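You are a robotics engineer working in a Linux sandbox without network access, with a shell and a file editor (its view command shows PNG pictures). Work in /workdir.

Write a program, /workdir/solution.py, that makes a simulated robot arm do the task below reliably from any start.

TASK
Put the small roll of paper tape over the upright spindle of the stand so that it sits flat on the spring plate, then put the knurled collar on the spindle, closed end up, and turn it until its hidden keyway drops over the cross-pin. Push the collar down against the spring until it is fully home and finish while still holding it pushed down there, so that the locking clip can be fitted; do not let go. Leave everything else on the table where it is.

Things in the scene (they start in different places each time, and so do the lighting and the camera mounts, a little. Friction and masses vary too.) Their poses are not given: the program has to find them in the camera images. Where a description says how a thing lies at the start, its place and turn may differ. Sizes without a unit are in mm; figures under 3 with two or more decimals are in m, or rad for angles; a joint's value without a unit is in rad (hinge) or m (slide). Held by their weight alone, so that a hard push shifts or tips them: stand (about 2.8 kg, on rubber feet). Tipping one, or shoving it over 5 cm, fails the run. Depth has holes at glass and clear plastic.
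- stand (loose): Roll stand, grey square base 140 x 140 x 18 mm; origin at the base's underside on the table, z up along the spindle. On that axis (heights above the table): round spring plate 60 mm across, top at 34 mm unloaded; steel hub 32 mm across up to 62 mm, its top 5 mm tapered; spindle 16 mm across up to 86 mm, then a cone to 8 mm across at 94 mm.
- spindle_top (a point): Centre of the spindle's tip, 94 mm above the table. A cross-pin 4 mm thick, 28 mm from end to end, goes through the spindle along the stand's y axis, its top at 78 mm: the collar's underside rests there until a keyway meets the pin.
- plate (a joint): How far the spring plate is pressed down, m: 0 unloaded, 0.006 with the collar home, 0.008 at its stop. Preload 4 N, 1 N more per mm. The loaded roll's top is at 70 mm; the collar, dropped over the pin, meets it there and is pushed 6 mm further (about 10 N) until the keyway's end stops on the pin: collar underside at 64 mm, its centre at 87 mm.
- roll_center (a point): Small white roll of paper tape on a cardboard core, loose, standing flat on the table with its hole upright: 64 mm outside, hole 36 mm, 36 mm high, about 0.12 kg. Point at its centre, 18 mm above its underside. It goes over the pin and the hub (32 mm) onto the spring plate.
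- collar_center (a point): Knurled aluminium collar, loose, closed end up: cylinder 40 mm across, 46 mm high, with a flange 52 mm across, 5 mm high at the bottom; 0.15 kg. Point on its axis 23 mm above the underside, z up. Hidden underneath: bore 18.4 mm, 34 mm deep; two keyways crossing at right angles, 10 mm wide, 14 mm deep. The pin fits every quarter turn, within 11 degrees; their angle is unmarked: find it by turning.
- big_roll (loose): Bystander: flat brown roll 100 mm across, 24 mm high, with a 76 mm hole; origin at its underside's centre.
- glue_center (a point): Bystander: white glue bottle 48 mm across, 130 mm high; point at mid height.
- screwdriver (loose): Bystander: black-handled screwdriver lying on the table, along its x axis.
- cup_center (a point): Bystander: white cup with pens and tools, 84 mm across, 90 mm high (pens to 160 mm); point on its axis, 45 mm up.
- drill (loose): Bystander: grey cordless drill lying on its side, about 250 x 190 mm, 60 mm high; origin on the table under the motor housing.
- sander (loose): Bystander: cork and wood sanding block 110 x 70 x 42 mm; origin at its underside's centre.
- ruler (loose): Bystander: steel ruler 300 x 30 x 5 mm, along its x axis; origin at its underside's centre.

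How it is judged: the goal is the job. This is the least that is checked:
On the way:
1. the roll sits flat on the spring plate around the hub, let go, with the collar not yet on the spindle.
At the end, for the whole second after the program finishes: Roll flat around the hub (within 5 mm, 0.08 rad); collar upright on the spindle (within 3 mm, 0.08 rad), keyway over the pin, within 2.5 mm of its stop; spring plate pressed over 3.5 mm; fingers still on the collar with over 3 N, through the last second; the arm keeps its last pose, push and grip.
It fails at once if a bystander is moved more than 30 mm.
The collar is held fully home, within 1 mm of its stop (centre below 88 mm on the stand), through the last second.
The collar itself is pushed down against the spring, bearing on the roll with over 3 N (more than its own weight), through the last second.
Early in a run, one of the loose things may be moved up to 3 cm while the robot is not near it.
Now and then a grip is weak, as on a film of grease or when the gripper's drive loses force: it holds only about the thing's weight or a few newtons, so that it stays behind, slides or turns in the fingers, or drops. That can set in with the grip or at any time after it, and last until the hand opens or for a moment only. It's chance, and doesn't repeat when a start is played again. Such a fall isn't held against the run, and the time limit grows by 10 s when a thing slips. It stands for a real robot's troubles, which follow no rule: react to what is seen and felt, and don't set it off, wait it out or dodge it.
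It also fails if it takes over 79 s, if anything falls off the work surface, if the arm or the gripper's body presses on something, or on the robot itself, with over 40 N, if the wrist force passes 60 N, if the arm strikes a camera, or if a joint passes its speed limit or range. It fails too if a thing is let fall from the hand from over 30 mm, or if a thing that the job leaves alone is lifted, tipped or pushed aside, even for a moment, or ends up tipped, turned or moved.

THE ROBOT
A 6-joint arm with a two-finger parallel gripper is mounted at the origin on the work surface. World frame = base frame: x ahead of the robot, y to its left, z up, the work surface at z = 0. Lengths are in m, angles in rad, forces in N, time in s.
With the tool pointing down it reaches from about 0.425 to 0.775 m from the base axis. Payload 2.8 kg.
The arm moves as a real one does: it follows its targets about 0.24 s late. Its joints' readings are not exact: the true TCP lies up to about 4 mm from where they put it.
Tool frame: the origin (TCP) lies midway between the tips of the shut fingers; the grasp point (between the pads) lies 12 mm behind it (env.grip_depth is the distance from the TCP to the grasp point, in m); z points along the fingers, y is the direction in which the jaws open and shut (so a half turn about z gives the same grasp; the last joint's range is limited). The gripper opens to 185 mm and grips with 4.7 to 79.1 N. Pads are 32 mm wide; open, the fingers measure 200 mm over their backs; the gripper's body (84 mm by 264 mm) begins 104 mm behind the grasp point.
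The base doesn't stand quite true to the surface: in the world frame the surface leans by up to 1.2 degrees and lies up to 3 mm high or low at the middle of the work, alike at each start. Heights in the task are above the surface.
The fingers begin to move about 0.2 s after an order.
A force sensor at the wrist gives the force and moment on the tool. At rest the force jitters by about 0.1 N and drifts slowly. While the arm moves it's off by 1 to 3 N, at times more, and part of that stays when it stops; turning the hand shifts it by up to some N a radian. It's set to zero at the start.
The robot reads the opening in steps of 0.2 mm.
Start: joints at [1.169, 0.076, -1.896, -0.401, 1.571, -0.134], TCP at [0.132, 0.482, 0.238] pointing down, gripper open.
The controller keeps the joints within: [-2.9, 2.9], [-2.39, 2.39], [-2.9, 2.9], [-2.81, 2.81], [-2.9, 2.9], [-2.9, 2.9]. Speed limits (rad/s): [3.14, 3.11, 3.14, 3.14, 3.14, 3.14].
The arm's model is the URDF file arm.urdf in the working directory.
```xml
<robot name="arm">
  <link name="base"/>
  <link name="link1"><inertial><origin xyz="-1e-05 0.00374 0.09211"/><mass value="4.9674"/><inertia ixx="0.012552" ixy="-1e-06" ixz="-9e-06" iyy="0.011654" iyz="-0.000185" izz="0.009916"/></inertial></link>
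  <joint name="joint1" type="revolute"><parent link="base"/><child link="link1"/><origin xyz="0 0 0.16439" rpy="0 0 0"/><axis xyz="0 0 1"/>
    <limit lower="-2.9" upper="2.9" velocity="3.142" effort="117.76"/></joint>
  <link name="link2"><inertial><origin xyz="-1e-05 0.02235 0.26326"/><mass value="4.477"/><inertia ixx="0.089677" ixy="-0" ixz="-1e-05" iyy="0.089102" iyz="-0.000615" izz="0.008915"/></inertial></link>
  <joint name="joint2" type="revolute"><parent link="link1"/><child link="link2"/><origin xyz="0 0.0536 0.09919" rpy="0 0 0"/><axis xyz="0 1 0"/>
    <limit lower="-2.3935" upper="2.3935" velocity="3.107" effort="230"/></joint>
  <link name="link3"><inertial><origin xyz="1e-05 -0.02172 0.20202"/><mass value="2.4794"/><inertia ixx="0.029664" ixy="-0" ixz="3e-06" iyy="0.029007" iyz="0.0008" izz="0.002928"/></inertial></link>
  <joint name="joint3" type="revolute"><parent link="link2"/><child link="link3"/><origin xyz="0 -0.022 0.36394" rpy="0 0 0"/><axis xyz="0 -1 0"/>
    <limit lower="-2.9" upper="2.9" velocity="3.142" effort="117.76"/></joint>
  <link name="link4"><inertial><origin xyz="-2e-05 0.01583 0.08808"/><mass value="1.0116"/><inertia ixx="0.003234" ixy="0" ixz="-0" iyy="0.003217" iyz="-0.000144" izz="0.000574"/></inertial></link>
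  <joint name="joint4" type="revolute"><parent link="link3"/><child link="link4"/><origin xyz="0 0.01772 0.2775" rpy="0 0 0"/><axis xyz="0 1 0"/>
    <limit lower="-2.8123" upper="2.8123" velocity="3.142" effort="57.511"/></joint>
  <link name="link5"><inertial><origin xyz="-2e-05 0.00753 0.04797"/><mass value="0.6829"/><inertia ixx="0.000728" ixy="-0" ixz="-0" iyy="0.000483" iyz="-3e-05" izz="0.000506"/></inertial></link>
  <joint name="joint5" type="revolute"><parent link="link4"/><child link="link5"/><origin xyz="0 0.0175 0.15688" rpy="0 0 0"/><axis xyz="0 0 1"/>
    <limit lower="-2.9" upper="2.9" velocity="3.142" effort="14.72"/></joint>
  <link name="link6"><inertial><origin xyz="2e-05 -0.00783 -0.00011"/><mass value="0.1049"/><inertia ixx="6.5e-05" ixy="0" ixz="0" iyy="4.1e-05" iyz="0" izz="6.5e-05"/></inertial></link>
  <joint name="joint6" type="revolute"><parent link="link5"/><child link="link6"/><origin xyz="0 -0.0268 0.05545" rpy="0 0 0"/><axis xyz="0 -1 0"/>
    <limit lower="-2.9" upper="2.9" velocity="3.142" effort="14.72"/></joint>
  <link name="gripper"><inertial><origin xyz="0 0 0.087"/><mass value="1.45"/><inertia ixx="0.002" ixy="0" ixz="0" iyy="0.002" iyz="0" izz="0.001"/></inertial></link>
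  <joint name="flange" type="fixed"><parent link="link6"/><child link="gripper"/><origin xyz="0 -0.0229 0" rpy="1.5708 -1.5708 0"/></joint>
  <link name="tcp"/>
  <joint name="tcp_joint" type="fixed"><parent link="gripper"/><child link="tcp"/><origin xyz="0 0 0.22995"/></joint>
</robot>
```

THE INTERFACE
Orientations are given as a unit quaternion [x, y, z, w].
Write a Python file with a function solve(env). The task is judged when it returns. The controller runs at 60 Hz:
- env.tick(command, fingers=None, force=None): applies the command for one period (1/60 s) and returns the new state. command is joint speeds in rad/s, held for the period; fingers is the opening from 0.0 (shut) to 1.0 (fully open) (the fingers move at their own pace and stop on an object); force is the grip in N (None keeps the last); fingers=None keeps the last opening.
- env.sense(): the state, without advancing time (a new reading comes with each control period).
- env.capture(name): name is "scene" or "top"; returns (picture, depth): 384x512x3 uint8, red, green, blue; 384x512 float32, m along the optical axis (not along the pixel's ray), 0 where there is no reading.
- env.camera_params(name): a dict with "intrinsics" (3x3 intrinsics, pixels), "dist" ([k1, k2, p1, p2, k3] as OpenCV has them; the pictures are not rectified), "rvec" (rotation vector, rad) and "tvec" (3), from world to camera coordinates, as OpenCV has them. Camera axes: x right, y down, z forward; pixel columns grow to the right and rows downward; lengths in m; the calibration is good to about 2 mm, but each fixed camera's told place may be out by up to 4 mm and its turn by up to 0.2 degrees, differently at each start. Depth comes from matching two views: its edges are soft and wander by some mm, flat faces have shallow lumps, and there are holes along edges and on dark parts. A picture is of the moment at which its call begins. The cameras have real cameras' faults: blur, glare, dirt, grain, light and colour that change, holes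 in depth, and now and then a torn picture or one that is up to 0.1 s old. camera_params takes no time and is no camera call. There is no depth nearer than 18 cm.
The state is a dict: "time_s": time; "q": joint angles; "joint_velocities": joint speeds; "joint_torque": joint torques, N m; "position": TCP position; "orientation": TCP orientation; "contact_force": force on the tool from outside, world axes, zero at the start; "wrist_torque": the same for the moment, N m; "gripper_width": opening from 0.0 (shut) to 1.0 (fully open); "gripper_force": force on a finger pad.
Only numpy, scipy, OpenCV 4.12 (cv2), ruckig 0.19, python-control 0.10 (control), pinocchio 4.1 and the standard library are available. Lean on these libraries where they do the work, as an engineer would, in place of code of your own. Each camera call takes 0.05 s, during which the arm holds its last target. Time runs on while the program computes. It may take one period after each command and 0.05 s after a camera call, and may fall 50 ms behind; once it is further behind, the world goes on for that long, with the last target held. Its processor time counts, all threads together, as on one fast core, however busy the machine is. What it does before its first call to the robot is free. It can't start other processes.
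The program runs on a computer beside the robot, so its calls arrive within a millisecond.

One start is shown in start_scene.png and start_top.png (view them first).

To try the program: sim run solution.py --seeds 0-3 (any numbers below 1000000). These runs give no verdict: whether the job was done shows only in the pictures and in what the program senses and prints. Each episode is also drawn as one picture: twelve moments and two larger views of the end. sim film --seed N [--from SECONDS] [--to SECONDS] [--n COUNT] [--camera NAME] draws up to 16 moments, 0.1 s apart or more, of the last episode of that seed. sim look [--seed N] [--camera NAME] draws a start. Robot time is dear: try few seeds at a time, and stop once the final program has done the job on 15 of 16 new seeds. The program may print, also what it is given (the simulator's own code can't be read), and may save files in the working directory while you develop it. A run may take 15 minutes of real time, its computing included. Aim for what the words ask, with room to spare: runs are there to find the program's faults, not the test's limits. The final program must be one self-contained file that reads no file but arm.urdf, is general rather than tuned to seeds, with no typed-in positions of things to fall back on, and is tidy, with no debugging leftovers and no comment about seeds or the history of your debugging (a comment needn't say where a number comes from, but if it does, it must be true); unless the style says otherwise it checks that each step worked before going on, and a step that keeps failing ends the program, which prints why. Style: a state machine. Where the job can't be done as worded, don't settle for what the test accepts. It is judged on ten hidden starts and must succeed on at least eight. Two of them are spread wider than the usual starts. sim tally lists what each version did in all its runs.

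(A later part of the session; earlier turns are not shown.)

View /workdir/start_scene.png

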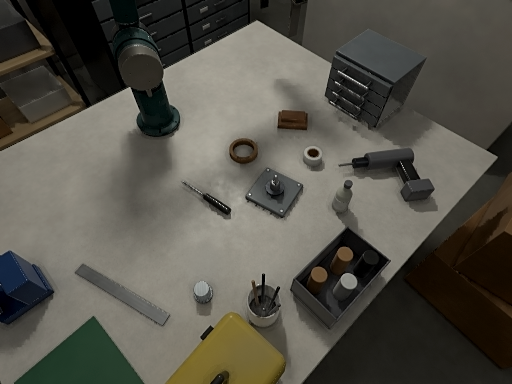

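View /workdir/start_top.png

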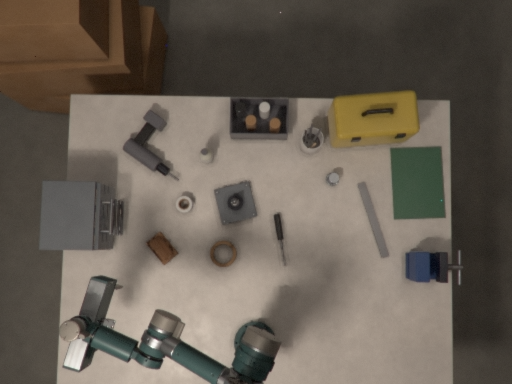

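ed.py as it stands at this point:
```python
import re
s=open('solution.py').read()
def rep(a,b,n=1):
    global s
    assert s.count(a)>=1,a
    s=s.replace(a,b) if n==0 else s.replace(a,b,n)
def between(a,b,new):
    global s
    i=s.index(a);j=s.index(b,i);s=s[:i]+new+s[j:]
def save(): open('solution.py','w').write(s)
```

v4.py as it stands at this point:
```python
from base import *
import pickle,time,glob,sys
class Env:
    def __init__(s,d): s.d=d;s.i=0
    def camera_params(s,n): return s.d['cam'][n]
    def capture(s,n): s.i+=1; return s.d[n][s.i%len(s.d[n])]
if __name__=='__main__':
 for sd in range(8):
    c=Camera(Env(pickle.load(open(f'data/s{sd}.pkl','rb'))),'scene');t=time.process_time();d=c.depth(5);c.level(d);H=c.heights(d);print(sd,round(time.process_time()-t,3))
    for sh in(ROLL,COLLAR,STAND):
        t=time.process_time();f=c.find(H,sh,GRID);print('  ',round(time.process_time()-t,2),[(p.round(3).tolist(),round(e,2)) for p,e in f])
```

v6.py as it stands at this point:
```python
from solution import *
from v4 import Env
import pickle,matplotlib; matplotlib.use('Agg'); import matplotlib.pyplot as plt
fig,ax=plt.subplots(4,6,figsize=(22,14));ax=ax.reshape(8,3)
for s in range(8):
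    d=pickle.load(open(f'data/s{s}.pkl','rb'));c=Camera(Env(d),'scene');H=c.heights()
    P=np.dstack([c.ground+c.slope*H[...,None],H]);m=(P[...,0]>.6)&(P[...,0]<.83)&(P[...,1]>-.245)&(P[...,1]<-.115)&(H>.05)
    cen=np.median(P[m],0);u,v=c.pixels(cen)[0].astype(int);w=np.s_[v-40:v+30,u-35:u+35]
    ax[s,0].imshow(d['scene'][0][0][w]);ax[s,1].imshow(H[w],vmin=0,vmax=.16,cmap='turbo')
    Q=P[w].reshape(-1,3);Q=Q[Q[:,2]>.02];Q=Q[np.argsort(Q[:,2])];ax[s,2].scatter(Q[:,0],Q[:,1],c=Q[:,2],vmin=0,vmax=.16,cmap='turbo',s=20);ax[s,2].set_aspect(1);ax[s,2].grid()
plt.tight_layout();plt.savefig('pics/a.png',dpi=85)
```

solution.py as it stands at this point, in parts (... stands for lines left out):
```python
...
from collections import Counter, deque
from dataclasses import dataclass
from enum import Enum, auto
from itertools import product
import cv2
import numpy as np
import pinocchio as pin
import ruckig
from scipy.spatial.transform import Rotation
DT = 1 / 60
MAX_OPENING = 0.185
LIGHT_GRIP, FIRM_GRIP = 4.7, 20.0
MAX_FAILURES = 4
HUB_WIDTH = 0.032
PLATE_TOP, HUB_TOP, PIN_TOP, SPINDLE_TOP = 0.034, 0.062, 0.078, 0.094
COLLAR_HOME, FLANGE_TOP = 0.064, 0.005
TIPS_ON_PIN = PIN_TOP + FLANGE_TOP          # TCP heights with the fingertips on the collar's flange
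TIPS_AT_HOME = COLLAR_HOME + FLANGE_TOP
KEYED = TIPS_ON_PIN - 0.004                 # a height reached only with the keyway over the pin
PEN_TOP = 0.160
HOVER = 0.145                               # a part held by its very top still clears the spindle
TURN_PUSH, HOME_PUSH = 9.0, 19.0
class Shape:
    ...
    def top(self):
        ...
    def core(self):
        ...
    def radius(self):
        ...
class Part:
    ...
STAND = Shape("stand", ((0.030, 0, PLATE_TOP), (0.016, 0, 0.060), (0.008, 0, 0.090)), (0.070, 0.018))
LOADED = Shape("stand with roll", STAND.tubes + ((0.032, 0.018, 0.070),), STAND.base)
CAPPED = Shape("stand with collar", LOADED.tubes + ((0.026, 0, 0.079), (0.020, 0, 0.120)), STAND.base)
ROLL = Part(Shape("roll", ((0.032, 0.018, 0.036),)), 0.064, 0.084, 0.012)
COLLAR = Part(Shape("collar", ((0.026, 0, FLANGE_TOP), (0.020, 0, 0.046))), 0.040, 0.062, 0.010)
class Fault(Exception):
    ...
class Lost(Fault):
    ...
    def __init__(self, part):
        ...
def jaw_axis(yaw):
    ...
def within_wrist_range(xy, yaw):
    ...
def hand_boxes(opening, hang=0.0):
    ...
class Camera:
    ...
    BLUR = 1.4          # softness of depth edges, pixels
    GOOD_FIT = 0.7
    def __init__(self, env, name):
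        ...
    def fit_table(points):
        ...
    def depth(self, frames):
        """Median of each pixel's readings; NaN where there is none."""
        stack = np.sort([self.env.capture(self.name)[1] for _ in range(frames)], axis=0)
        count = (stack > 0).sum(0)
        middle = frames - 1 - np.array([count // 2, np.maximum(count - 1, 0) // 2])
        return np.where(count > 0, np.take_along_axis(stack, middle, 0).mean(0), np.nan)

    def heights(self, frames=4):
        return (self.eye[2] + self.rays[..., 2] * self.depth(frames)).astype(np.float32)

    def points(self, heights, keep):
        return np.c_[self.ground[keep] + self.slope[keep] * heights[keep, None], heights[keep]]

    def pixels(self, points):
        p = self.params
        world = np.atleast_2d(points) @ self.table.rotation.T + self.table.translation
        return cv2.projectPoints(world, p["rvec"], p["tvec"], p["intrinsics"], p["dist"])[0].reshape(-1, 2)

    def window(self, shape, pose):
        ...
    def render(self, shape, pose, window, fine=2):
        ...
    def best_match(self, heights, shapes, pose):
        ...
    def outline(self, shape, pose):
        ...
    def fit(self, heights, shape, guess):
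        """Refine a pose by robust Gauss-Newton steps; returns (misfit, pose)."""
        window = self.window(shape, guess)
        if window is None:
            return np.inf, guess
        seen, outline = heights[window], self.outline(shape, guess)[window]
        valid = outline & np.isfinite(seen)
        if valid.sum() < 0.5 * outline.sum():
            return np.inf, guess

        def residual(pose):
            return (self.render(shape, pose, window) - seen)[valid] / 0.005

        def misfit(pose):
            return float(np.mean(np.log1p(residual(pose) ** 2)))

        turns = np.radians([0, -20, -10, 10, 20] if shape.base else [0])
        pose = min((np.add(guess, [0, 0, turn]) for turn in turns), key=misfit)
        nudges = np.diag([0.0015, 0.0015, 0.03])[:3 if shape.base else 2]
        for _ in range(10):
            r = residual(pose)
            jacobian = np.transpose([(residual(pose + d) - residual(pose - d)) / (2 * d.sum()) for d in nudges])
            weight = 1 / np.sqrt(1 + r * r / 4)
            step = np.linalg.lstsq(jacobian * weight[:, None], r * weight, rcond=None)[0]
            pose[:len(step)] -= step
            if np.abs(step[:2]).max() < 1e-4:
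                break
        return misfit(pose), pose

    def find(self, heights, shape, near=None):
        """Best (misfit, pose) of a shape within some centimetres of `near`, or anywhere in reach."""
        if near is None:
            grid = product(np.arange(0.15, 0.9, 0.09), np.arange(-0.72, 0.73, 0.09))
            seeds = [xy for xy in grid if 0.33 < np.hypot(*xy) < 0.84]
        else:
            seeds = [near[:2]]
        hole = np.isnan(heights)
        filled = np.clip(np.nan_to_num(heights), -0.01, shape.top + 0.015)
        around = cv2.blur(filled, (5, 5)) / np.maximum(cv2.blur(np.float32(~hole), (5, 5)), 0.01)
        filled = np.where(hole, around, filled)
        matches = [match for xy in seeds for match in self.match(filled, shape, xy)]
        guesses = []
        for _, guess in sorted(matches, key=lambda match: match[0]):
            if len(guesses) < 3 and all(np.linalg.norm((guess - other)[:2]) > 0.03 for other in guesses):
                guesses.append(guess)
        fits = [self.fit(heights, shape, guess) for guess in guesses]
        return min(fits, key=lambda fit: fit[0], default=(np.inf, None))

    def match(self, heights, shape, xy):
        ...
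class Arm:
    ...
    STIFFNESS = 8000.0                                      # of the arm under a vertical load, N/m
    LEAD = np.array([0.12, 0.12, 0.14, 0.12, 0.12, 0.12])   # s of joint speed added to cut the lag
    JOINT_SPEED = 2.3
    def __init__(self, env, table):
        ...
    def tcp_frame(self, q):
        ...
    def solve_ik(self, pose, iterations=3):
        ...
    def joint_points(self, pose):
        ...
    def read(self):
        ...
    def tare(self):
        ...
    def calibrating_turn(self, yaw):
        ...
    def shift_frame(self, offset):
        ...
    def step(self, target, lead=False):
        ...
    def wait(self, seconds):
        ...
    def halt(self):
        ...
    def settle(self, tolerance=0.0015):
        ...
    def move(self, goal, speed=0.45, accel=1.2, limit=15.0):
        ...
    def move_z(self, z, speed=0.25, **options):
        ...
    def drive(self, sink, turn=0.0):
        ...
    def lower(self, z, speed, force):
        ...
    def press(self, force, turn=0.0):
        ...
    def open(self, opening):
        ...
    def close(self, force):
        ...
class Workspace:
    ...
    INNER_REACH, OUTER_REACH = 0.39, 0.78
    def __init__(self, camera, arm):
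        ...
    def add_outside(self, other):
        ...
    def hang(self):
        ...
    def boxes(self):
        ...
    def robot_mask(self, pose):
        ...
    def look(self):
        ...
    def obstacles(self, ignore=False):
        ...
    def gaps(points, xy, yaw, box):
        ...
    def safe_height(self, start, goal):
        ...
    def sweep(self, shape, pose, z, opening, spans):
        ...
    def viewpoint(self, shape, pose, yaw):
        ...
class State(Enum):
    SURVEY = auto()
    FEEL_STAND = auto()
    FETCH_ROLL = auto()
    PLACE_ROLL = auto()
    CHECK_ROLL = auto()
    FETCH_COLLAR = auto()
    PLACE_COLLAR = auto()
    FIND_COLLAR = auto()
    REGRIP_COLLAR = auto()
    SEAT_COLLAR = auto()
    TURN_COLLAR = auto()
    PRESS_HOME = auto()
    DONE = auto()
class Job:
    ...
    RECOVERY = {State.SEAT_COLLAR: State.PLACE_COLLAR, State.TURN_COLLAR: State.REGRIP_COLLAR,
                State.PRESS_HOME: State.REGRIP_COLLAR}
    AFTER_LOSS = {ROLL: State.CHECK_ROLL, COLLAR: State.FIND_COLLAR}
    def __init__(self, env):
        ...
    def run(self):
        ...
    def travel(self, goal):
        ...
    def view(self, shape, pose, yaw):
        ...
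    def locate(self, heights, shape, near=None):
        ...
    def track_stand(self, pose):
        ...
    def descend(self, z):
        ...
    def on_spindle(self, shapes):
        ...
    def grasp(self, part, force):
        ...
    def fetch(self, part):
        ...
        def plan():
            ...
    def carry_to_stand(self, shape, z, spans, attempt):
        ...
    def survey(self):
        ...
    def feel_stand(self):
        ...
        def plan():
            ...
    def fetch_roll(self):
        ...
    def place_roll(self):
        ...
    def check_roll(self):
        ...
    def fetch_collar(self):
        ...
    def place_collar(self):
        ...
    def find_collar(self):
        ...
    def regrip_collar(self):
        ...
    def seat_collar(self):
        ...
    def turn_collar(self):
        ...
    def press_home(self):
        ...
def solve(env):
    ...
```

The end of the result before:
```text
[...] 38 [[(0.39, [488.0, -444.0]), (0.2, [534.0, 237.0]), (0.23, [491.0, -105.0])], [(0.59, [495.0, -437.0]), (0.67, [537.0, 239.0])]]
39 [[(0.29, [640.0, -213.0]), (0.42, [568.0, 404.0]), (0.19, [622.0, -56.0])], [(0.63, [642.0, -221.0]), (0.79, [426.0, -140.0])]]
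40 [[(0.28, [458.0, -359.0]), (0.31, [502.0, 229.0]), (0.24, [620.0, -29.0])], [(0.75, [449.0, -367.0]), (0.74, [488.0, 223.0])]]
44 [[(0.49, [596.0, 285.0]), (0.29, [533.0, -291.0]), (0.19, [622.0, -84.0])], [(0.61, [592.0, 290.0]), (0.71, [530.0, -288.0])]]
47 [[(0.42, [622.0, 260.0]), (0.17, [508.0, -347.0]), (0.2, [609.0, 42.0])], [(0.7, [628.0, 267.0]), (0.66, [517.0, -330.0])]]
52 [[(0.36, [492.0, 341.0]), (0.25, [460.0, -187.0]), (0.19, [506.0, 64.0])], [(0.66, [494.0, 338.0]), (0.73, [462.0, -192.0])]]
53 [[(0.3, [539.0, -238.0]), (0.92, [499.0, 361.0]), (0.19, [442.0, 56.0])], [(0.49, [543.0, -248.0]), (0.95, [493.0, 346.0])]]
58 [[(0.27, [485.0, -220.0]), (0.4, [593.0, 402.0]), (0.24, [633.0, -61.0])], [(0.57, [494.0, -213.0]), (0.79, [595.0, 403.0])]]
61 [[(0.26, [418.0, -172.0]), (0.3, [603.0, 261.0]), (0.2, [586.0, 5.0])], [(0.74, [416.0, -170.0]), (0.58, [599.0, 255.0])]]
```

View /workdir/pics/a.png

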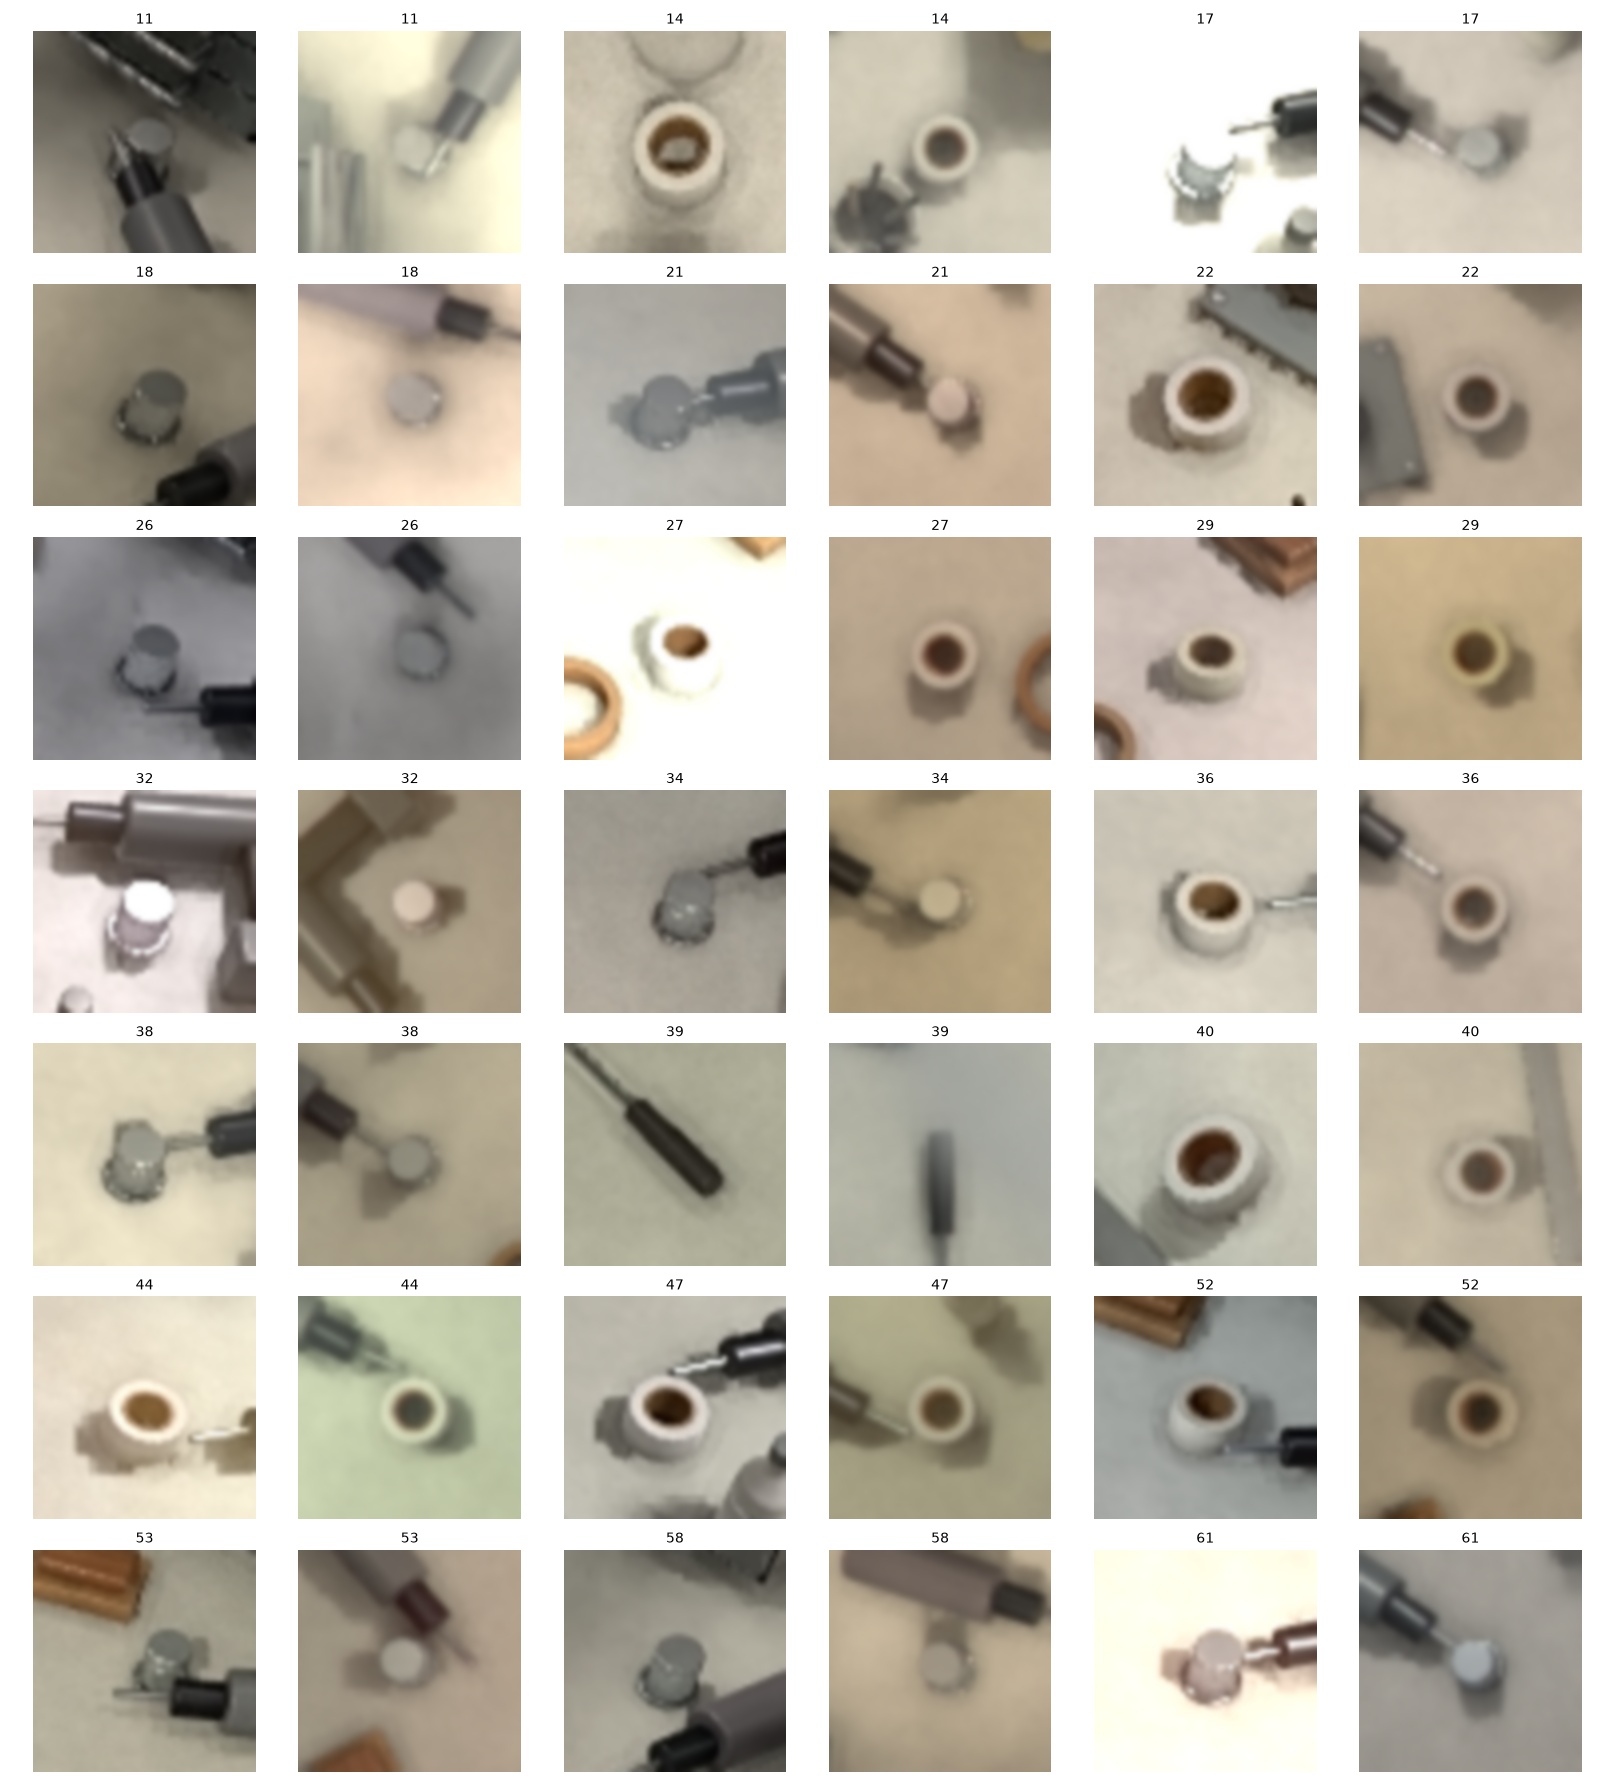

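```bash
cd /workdir; cat > e4.py <<'E'
from ed import *
between("        def residual(pose):","        turns = np.radians",'''        seen, count = seen[valid], valid.sum()
        spots = self.points(heights[window], valid, window)[:, :2]

        def residual(pose):
            return (self.render(shape, pose, window)[valid] - seen) / 0.005

        def others(pose, r):
            """Pixels that show some other thing, standing next to the shape or in front of it."""
            return (r < -1.5) & (np.linalg.norm(spots - pose[:2], axis=1) > shape.radius + 0.004)

        def misfit(pose):
            r = residual(pose)
            return float(np.where(others(pose, r), 0.6, np.log1p(r * r)).mean())

''')
rep("        seen, count = seen[valid], valid.sum()\n        spots = self.points(heights[window], valid, window)[:, :2]\n","        spots, seen = self.points(seen, valid, window)[:, :2], seen[valid]\n")
rep("        if valid.sum() < 0.5 * outline.sum():\n            return np.inf, guess\n\n","        if valid.sum() < 0.5 * outline.sum():\n            return np.inf, guess\n")
rep("weight = 1 / np.sqrt(1 + r * r / 4)","weight = ~others(pose, r) / np.sqrt(1 + r * r / 4)")
rep('''    def points(self, heights, keep):
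        return np.c_[self.ground[keep] + self.slope[keep] * heights[keep, None], heights[keep]]
''','''    def points(self, heights, keep, window=np.s_[:]):
        return np.c_[self.ground[window][keep] + self.slope[window][keep] * heights[keep, None], heights[keep]]
''')
rep("if len(guesses) < 3 and all(np.linalg.norm((guess - other)[:2]) > 0.03 for","if len(guesses) < (2 if shape.base else 12) and all(np.linalg.norm((guess - other)[:2]) > 0.02 for")
save()
E
python e4.py; cat > v9.py <<'E'
from solution import *
from v4 import Env
import pickle,time
S=list(range(8))+[11,14,17,18,21,22,26,27,29,32,34,36,38,39,40,44,47,52,53,58,61]
for s in S:
    d=pickle.load(open(f'data/s{s}.pkl','rb'));c=Camera(Env(d),'scene');H=c.heights(4);o=[]
    f0=c.fit;t=time.process_time()
    for sh in(ROLL.shape,COLLAR.shape,STAND):
        F=[];c.fit=lambda *a:(F.append(f0(*a)),F[-1])[1]
        e,p=c.find(H,sh);rank=[f[0] for f in F].index(e);r=min([f for f in F if np.linalg.norm((f[1]-p)[:2])>.02],key=lambda f:f[0],default=(9,p))
        o.append('%.2f %s #%d next %.2f %s'%(e,(p[:2]*1e3).round(),rank,r[0],(r[1][:2]*1e3).round()))
    print(s,' | '.join(o),round(time.process_time()-t,2))
E
python v9.py
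```

```text
0 0.29 [609. 228.] #0 next 0.53 [336. 414.] | 0.28 [ 464. -269.] #0 next 0.70 [295. 388.] | 0.20 [ 517. -136.] #0 next 1.22 [309. 398.] 0.94
1 0.22 [564. 318.] #0 next 0.58 [375. 371.] | 0.28 [ 568. -374.] #0 next 0.74 [328. 367.] | 0.22 [657. 140.] #0 next 1.18 [345. 369.] 0.87
2 0.39 [543. 297.] #0 next 0.68 [297. 368.] | 0.16 [ 608. -299.] #0 next 0.59 [346. 366.] | 0.25 [571.  39.] #0 next 1.20 [317. 367.] 0.89
3 0.32 [577. 315.] #10 next 0.71 [343. 380.] | 0.36 [ 566. -377.] #0 next 0.72 [354. 379.] | 0.13 [471.  25.] #0 next 1.23 [318. 365.] 0.89
4 0.31 [524. 357.] #0 next 0.68 [339. 415.] | 0.24 [ 639. -322.] #0 next 0.70 [387. 427.] | 0.18 [558. -27.] #0 next 1.26 [350. 417.] 0.86
5 0.26 [ 549. -338.] #0 next 0.61 [256. 374.] | 0.29 [402. 397.] #1 next 0.74 [254. 365.] | 0.19 [577. 139.] #0 next 1.13 [279. 385.] 0.86
6 0.38 [ 557. -402.] #0 next 0.80 [311. 377.] | 0.24 [608. 376.] #0 next 0.70 [733. 432.] | 0.21 [515.  63.] #0 next 1.25 [331. 393.] 0.89
7 0.31 [636. 259.] #0 next 0.70 [300. 413.] | 0.20 [ 386. -286.] #0 next 0.60 [300. 402.] | 0.16 [499. 123.] #0 next 1.18 [312. 408.] 0.95
11 0.39 [ 522. -366.] #0 next 0.73 [312. 360.] | 0.45 [529. 452.] #4 next 0.69 [353. 390.] | 0.22 [614.  17.] #0 next 1.19 [329. 370.] 0.91
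14 0.25 [ 650. -204.] #0 next 0.69 [325. 412.] | 0.21 [402. 238.] #0 next 0.59 [673. 314.] | 0.16 [623. 105.] #0 next 1.30 [337. 410.] 0.91
17 0.22 [ 497. -255.] #0 next 0.56 [308. 422.] | 0.33 [626. 218.] #0 next 0.45 [307. 410.] | 0.23 [ 507. -101.] #0 next 1.18 [324. 423.] 0.92
18 0.20 [ 480. -226.] #0 next 0.74 [341. 376.] | 0.23 [622. 369.] #0 next 0.70 [296. 349.] | 0.21 [528.  -9.] #0 next 1.19 [318. 364.] 0.94
21 0.30 [ 644. -201.] #0 next 0.73 [287. 387.] | 0.20 [587. 267.] #0 next 0.63 [286. 378.] | 0.27 [ 484. -106.] #0 next 1.20 [309. 378.] 0.91
22 0.25 [ 555. -139.] #0 next 0.67 [290. 387.] | 0.24 [458. 388.] #0 next 0.73 [288. 378.] | 0.20 [532.  -7.] #0 next 1.24 [306. 389.] 0.87
26 0.33 [ 609. -242.] #0 next 0.56 [327. 410.] | 0.39 [535. 369.] #0 next 0.76 [297. 373.] | 0.29 [511. -26.] #0 next 1.24 [315. 395.] 0.93
27 0.34 [418. 251.] #0 next 0.63 [298. 424.] | 0.37 [ 553. -170.] #0 next 0.70 [298. 419.] | 0.20 [626.  81.] #0 next 1.13 [311. 421.] 0.91
29 0.32 [356. 274.] #4 next 0.69 [261. 433.] | 0.32 [ 406. -242.] #0 next 0.67 [260. 427.] | 0.18 [647.  88.] #0 next 1.12 [279. 425.] 0.93
32 0.26 [ 494. -135.] #0 next 0.79 [369. 441.] | 0.14 [652. 289.] #9 next 0.78 [378. 440.] | 0.17 [505.  69.] #0 next 1.15 [360. 421.] 0.89
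34 0.28 [ 521. -167.] #0 next 0.71 [305. 368.] | 0.23 [552. 261.] #0 next 0.64 [354. 365.] | 0.20 [449.   5.] #0 next 1.24 [315. 363.] 0.89
36 0.34 [541. 222.] #0 next 0.70 [320. 361.] | 0.27 [ 623. -337.] #0 next 0.60 [297. 316.] | 0.21 [538.   1.] #0 next 9.00 [538.   1.] 0.93
38 0.39 [ 488. -444.] #0 next 0.75 [322. 354.] | 0.17 [534. 237.] #0 next 0.72 [328. 356.] | 0.23 [ 491. -105.] #0 next 1.18 [312. 340.] 0.96
39 0.29 [ 640. -213.] #0 next 0.77 [363. 408.] | 0.34 [568. 404.] #0 next 0.78 [374. 403.] | 0.19 [622. -56.] #0 next 1.23 [347. 391.] 0.86
40 0.28 [ 459. -359.] #0 next 0.70 [335. 347.] | 0.27 [502. 229.] #0 next 0.68 [333. 340.] | 0.23 [620. -29.] #0 next 1.24 [344. 350.] 1.01
44 0.45 [596. 285.] #0 next 0.70 [306. 381.] | 0.29 [ 533. -291.] #0 next 0.69 [343. 405.] | 0.18 [622. -84.] #0 next 1.24 [326. 396.] 0.96
47 0.25 [623. 258.] #11 next 0.65 [365. 403.] | 0.17 [ 508. -347.] #0 next 0.64 [376. 403.] | 0.22 [609.  42.] #0 next 1.29 [342. 386.] 0.91
52 0.29 [494. 342.] #7 next 0.76 [330. 396.] | 0.25 [ 460. -187.] #0 next 0.69 [505. 343.] | 0.19 [506.  64.] #0 next 1.21 [350. 401.] 0.92
53 0.30 [ 539. -238.] #0 next 0.71 [455.  98.] | 0.40 [498. 362.] #1 next 0.73 [543. 338.] | 0.19 [442.  56.] #0 next 1.22 [363. 392.] 0.86
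58 0.27 [ 485. -220.] #0 next 0.66 [311. 404.] | 0.35 [593. 402.] #0 next 0.63 [316. 406.] | 0.24 [633. -61.] #0 next 1.26 [292. 382.] 0.92
61 0.26 [ 418. -172.] #0 next 0.73 [273. 380.] | 0.26 [603. 261.] #0 next 0.64 [269. 372.] | 0.20 [586.   5.] #0 next 1.20 [304. 385.] 0.88
```

```bash
cd /workdir; cat > e5.py <<'E'
from ed import *
rep('''        stack = np.sort([self.env.capture(self.name)[1] for _ in range(frames)], axis=0)
''','''        pictures, depths = zip(*(self.env.capture(self.name) for _ in range(frames)))
        self.picture = np.sum(pictures, axis=0, dtype=np.float32)
        stack = np.sort(depths, axis=0)
''')
rep("others(pose, r), 0.6,","others(pose, r), 0.9,")
rep('''        fits = [self.fit(heights, shape, guess) for guess in guesses]
        return min(fits, key=lambda fit: fit[0], default=(np.inf, None))
''','''        poses = [self.fit(heights, shape, guess)[1] for guess in guesses]
        fits = [self.fit(heights, shape, pose) for pose in poses if shape.base or self.colourless(heights, shape, pose)]
        return min(fits, key=lambda fit: fit[0], default=(np.inf, None))

    def colourless(self, heights, shape, pose):
        """Whether the top of a shape is white or grey, taking the table around it for neutral."""
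        outer, inner, top = shape.tubes[-1]
        ring = (outer + inner) / 2 * jaw_axis(np.arange(12) * np.pi / 6).T + pose[:2]
        u, v = np.clip(self.pixels(np.c_[ring, np.full(12, top)]).round(), 0, (511, 383)).astype(int).T
        around = np.s_[max(v[0] - 40, 0):v[0] + 40, max(u[0] - 40, 0):u[0] + 40]
        table = self.picture[around][np.abs(heights[around]) < 0.005]
        if not len(table):
            return False
        tints = [np.median(rgb / (rgb.sum(1, keepdims=True) + 1), axis=0) for rgb in (self.picture[v, u], table)]
        self.tint = np.linalg.norm(tints[0] - tints[1])
        return self.tint < 0.09
''')
rep("turns = np.radians([0, -20, -10, 10, 20] if shape.base else [0])","turns = np.radians([0, -15, 15] if shape.base else [0])")
save()
E
python e5.py; cat > v9.py <<'E'
from solution import *
from v4 import Env
import pickle,time
S=list(range(8))+[11,14,17,18,21,22,26,27,29,32,34,36,38,39,40,44,47,52,53,58,61]
for s in S:
    d=pickle.load(open(f'data/s{s}.pkl','rb'));c=Camera(Env(d),'scene');H=c.heights(4);o=[]
    f0=c.fit;c0=c.colourless;t=time.process_time()
    for sh in(ROLL.shape,COLLAR.shape):
        F=[];T=[];c.fit=lambda *a:(F.append(f0(*a)),F[-1])[1];c.colourless=lambda *a:(c0(*a),T.append(c.tint))[0]
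        e,p=c.find(H,sh);r=min([f for f in F[12:] if np.linalg.norm((f[1]-p)[:2])>.02],key=lambda f:f[0],default=(9,p));c0(H,sh,p)
        o.append('%.2f %s tint %.3f next %.2f %s rej %.2f'%(e,(p[:2]*1e3).round(),c.tint,r[0],(r[1][:2]*1e3).round(),min([x for x in T if x>.09],default=9)))
    print(s,' | '.join(o),round(time.process_time()-t,2))
E
python v9.py
```

```text
0 0.29 [609. 228.] tint 0.005 next 0.81 [297. 400.] rej 0.10 | 0.28 [ 464. -269.] tint 0.013 next 0.88 [298. 390.] rej 0.15 0.56
1 0.22 [564. 318.] tint 0.011 next 1.04 [615. 137.] rej 0.10 | 0.29 [ 568. -374.] tint 0.012 next 1.16 [690. 336.] rej 0.11 0.54
2 0.41 [543. 297.] tint 0.014 next 1.11 [528.  14.] rej 0.09 | 0.16 [ 608. -299.] tint 0.007 next 1.19 [643. 303.] rej 0.11 0.52
3 0.37 [576. 318.] tint 0.004 next 0.92 [502.  48.] rej 0.15 | 0.36 [ 566. -377.] tint 0.018 next 0.89 [666. 328.] rej 0.10 0.53
4 0.31 [524. 357.] tint 0.004 next 0.98 [516. -37.] rej 0.13 | 0.24 [ 639. -322.] tint 0.012 next 1.05 [638. 311.] rej 0.10 0.53
5 0.26 [ 549. -338.] tint 0.013 next 1.00 [595.  92.] rej 0.13 | 0.32 [402. 396.] tint 0.028 next 0.89 [653. 339.] rej 0.10 0.54
6 0.38 [ 557. -401.] tint 0.019 next 0.91 [560.  86.] rej 0.17 | 0.25 [608. 376.] tint 0.005 next 0.92 [735. 454.] rej 0.17 0.61
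7 0.31 [636. 259.] tint 0.003 next 0.94 [525.  73.] rej 0.16 | 0.20 [ 386. -286.] tint 0.019 next 0.96 [636. 245.] rej 0.10 0.58
11 0.39 [ 523. -366.] tint 0.009 next 1.05 [532. 453.] rej 0.23 | 0.55 [529. 452.] tint 0.016 next 1.22 [ 401. -141.] rej 0.10 0.55
14 0.25 [ 650. -204.] tint 0.003 next 1.01 [581. 108.] rej 0.19 | 0.23 [402. 238.] tint 0.003 next 1.15 [673. 332.] rej 0.09 0.56
17 0.22 [ 497. -255.] tint 0.007 next 1.16 [ 532. -137.] rej 0.10 | 0.34 [626. 218.] tint 0.020 next 1.18 [655. 315.] rej 0.10 0.55
18 0.20 [ 480. -226.] tint 0.009 next 0.98 [536.  30.] rej 0.15 | 0.23 [622. 369.] tint 0.028 next 0.96 [702. 342.] rej 0.10 0.58
21 0.30 [ 644. -201.] tint 0.002 next 0.83 [288. 388.] rej 9.00 | 0.21 [587. 267.] tint 0.016 next 0.86 [286. 381.] rej 9.00 0.58
22 0.25 [ 555. -139.] tint 0.006 next 1.10 [451. 387.] rej 0.17 | 0.23 [458. 388.] tint 0.005 next 1.00 [589. 320.] rej 0.12 0.56
26 0.33 [ 609. -242.] tint 0.010 next 1.08 [498. -68.] rej 0.18 | 0.39 [535. 369.] tint 0.013 next 1.17 [626. 375.] rej 0.18 0.57
27 0.34 [418. 252.] tint 0.006 next 1.16 [648.  40.] rej 0.16 | 0.36 [ 553. -170.] tint 0.010 next 0.99 [616. 348.] rej 0.10 0.54
29 0.33 [356. 274.] tint 0.014 next 1.12 [597. 357.] rej 0.12 | 0.32 [ 406. -242.] tint 0.006 next 1.19 [606. 351.] rej 0.10 0.56
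32 0.26 [ 494. -135.] tint 0.005 next 1.05 [529.  26.] rej 0.10 | 0.24 [652. 290.] tint 0.015 next 0.91 [564. 332.] rej 0.11 0.53
34 0.28 [ 521. -167.] tint 0.010 next 1.00 [497. -20.] rej 0.09 | 0.25 [552. 261.] tint 0.013 next 1.14 [581. 357.] rej 0.09 0.56
36 0.34 [541. 222.] tint 0.007 next 1.09 [511. -31.] rej 0.09 | 0.27 [ 623. -337.] tint 0.016 next 1.04 [610. 313.] rej 0.11 0.59
38 0.39 [ 488. -444.] tint 0.002 next 1.12 [540. 244.] rej 0.11 | 0.18 [534. 237.] tint 0.018 next 1.08 [580. 323.] rej 0.13 0.58
39 0.29 [ 640. -213.] tint 0.004 next 0.99 [576. 412.] rej 0.16 | 0.36 [568. 404.] tint 0.022 next 1.02 [619. 429.] rej 0.18 0.55
40 0.28 [ 459. -359.] tint 0.005 next 0.99 [626.  15.] rej 0.10 | 0.28 [502. 229.] tint 0.025 next 0.99 [647. 352.] rej 0.09 0.61
44 0.45 [596. 285.] tint 0.008 next 1.03 [581. -93.] rej 0.09 | 0.29 [ 533. -291.] tint 0.014 next 0.83 [672. 379.] rej 0.14 0.54
47 0.34 [622. 259.] tint 0.007 next 1.11 [571.  27.] rej 0.16 | 0.17 [ 508. -347.] tint 0.017 next 1.02 [631. 352.] rej 0.09 0.53
52 0.31 [492. 341.] tint 0.019 next 1.03 [554.  60.] rej 0.10 | 0.25 [ 460. -187.] tint 0.016 next 1.05 [585. 385.] rej 0.10 0.54
53 0.29 [ 539. -238.] tint 0.009 next 0.96 [498.  41.] rej 0.14 | 0.49 [498. 362.] tint 0.019 next 0.81 [543. 338.] rej 0.19 0.56
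58 0.27 [ 485. -220.] tint 0.006 next 1.07 [600. 409.] rej 0.16 | 0.36 [593. 401.] tint 0.016 next 0.93 [659. 346.] rej 0.10 0.57
61 0.26 [ 418. -172.] tint 0.008 next 1.07 [609.  39.] rej 0.12 | 0.27 [603. 261.] tint 0.014 next 0.93 [641. 323.] rej 0.09 0.52
```

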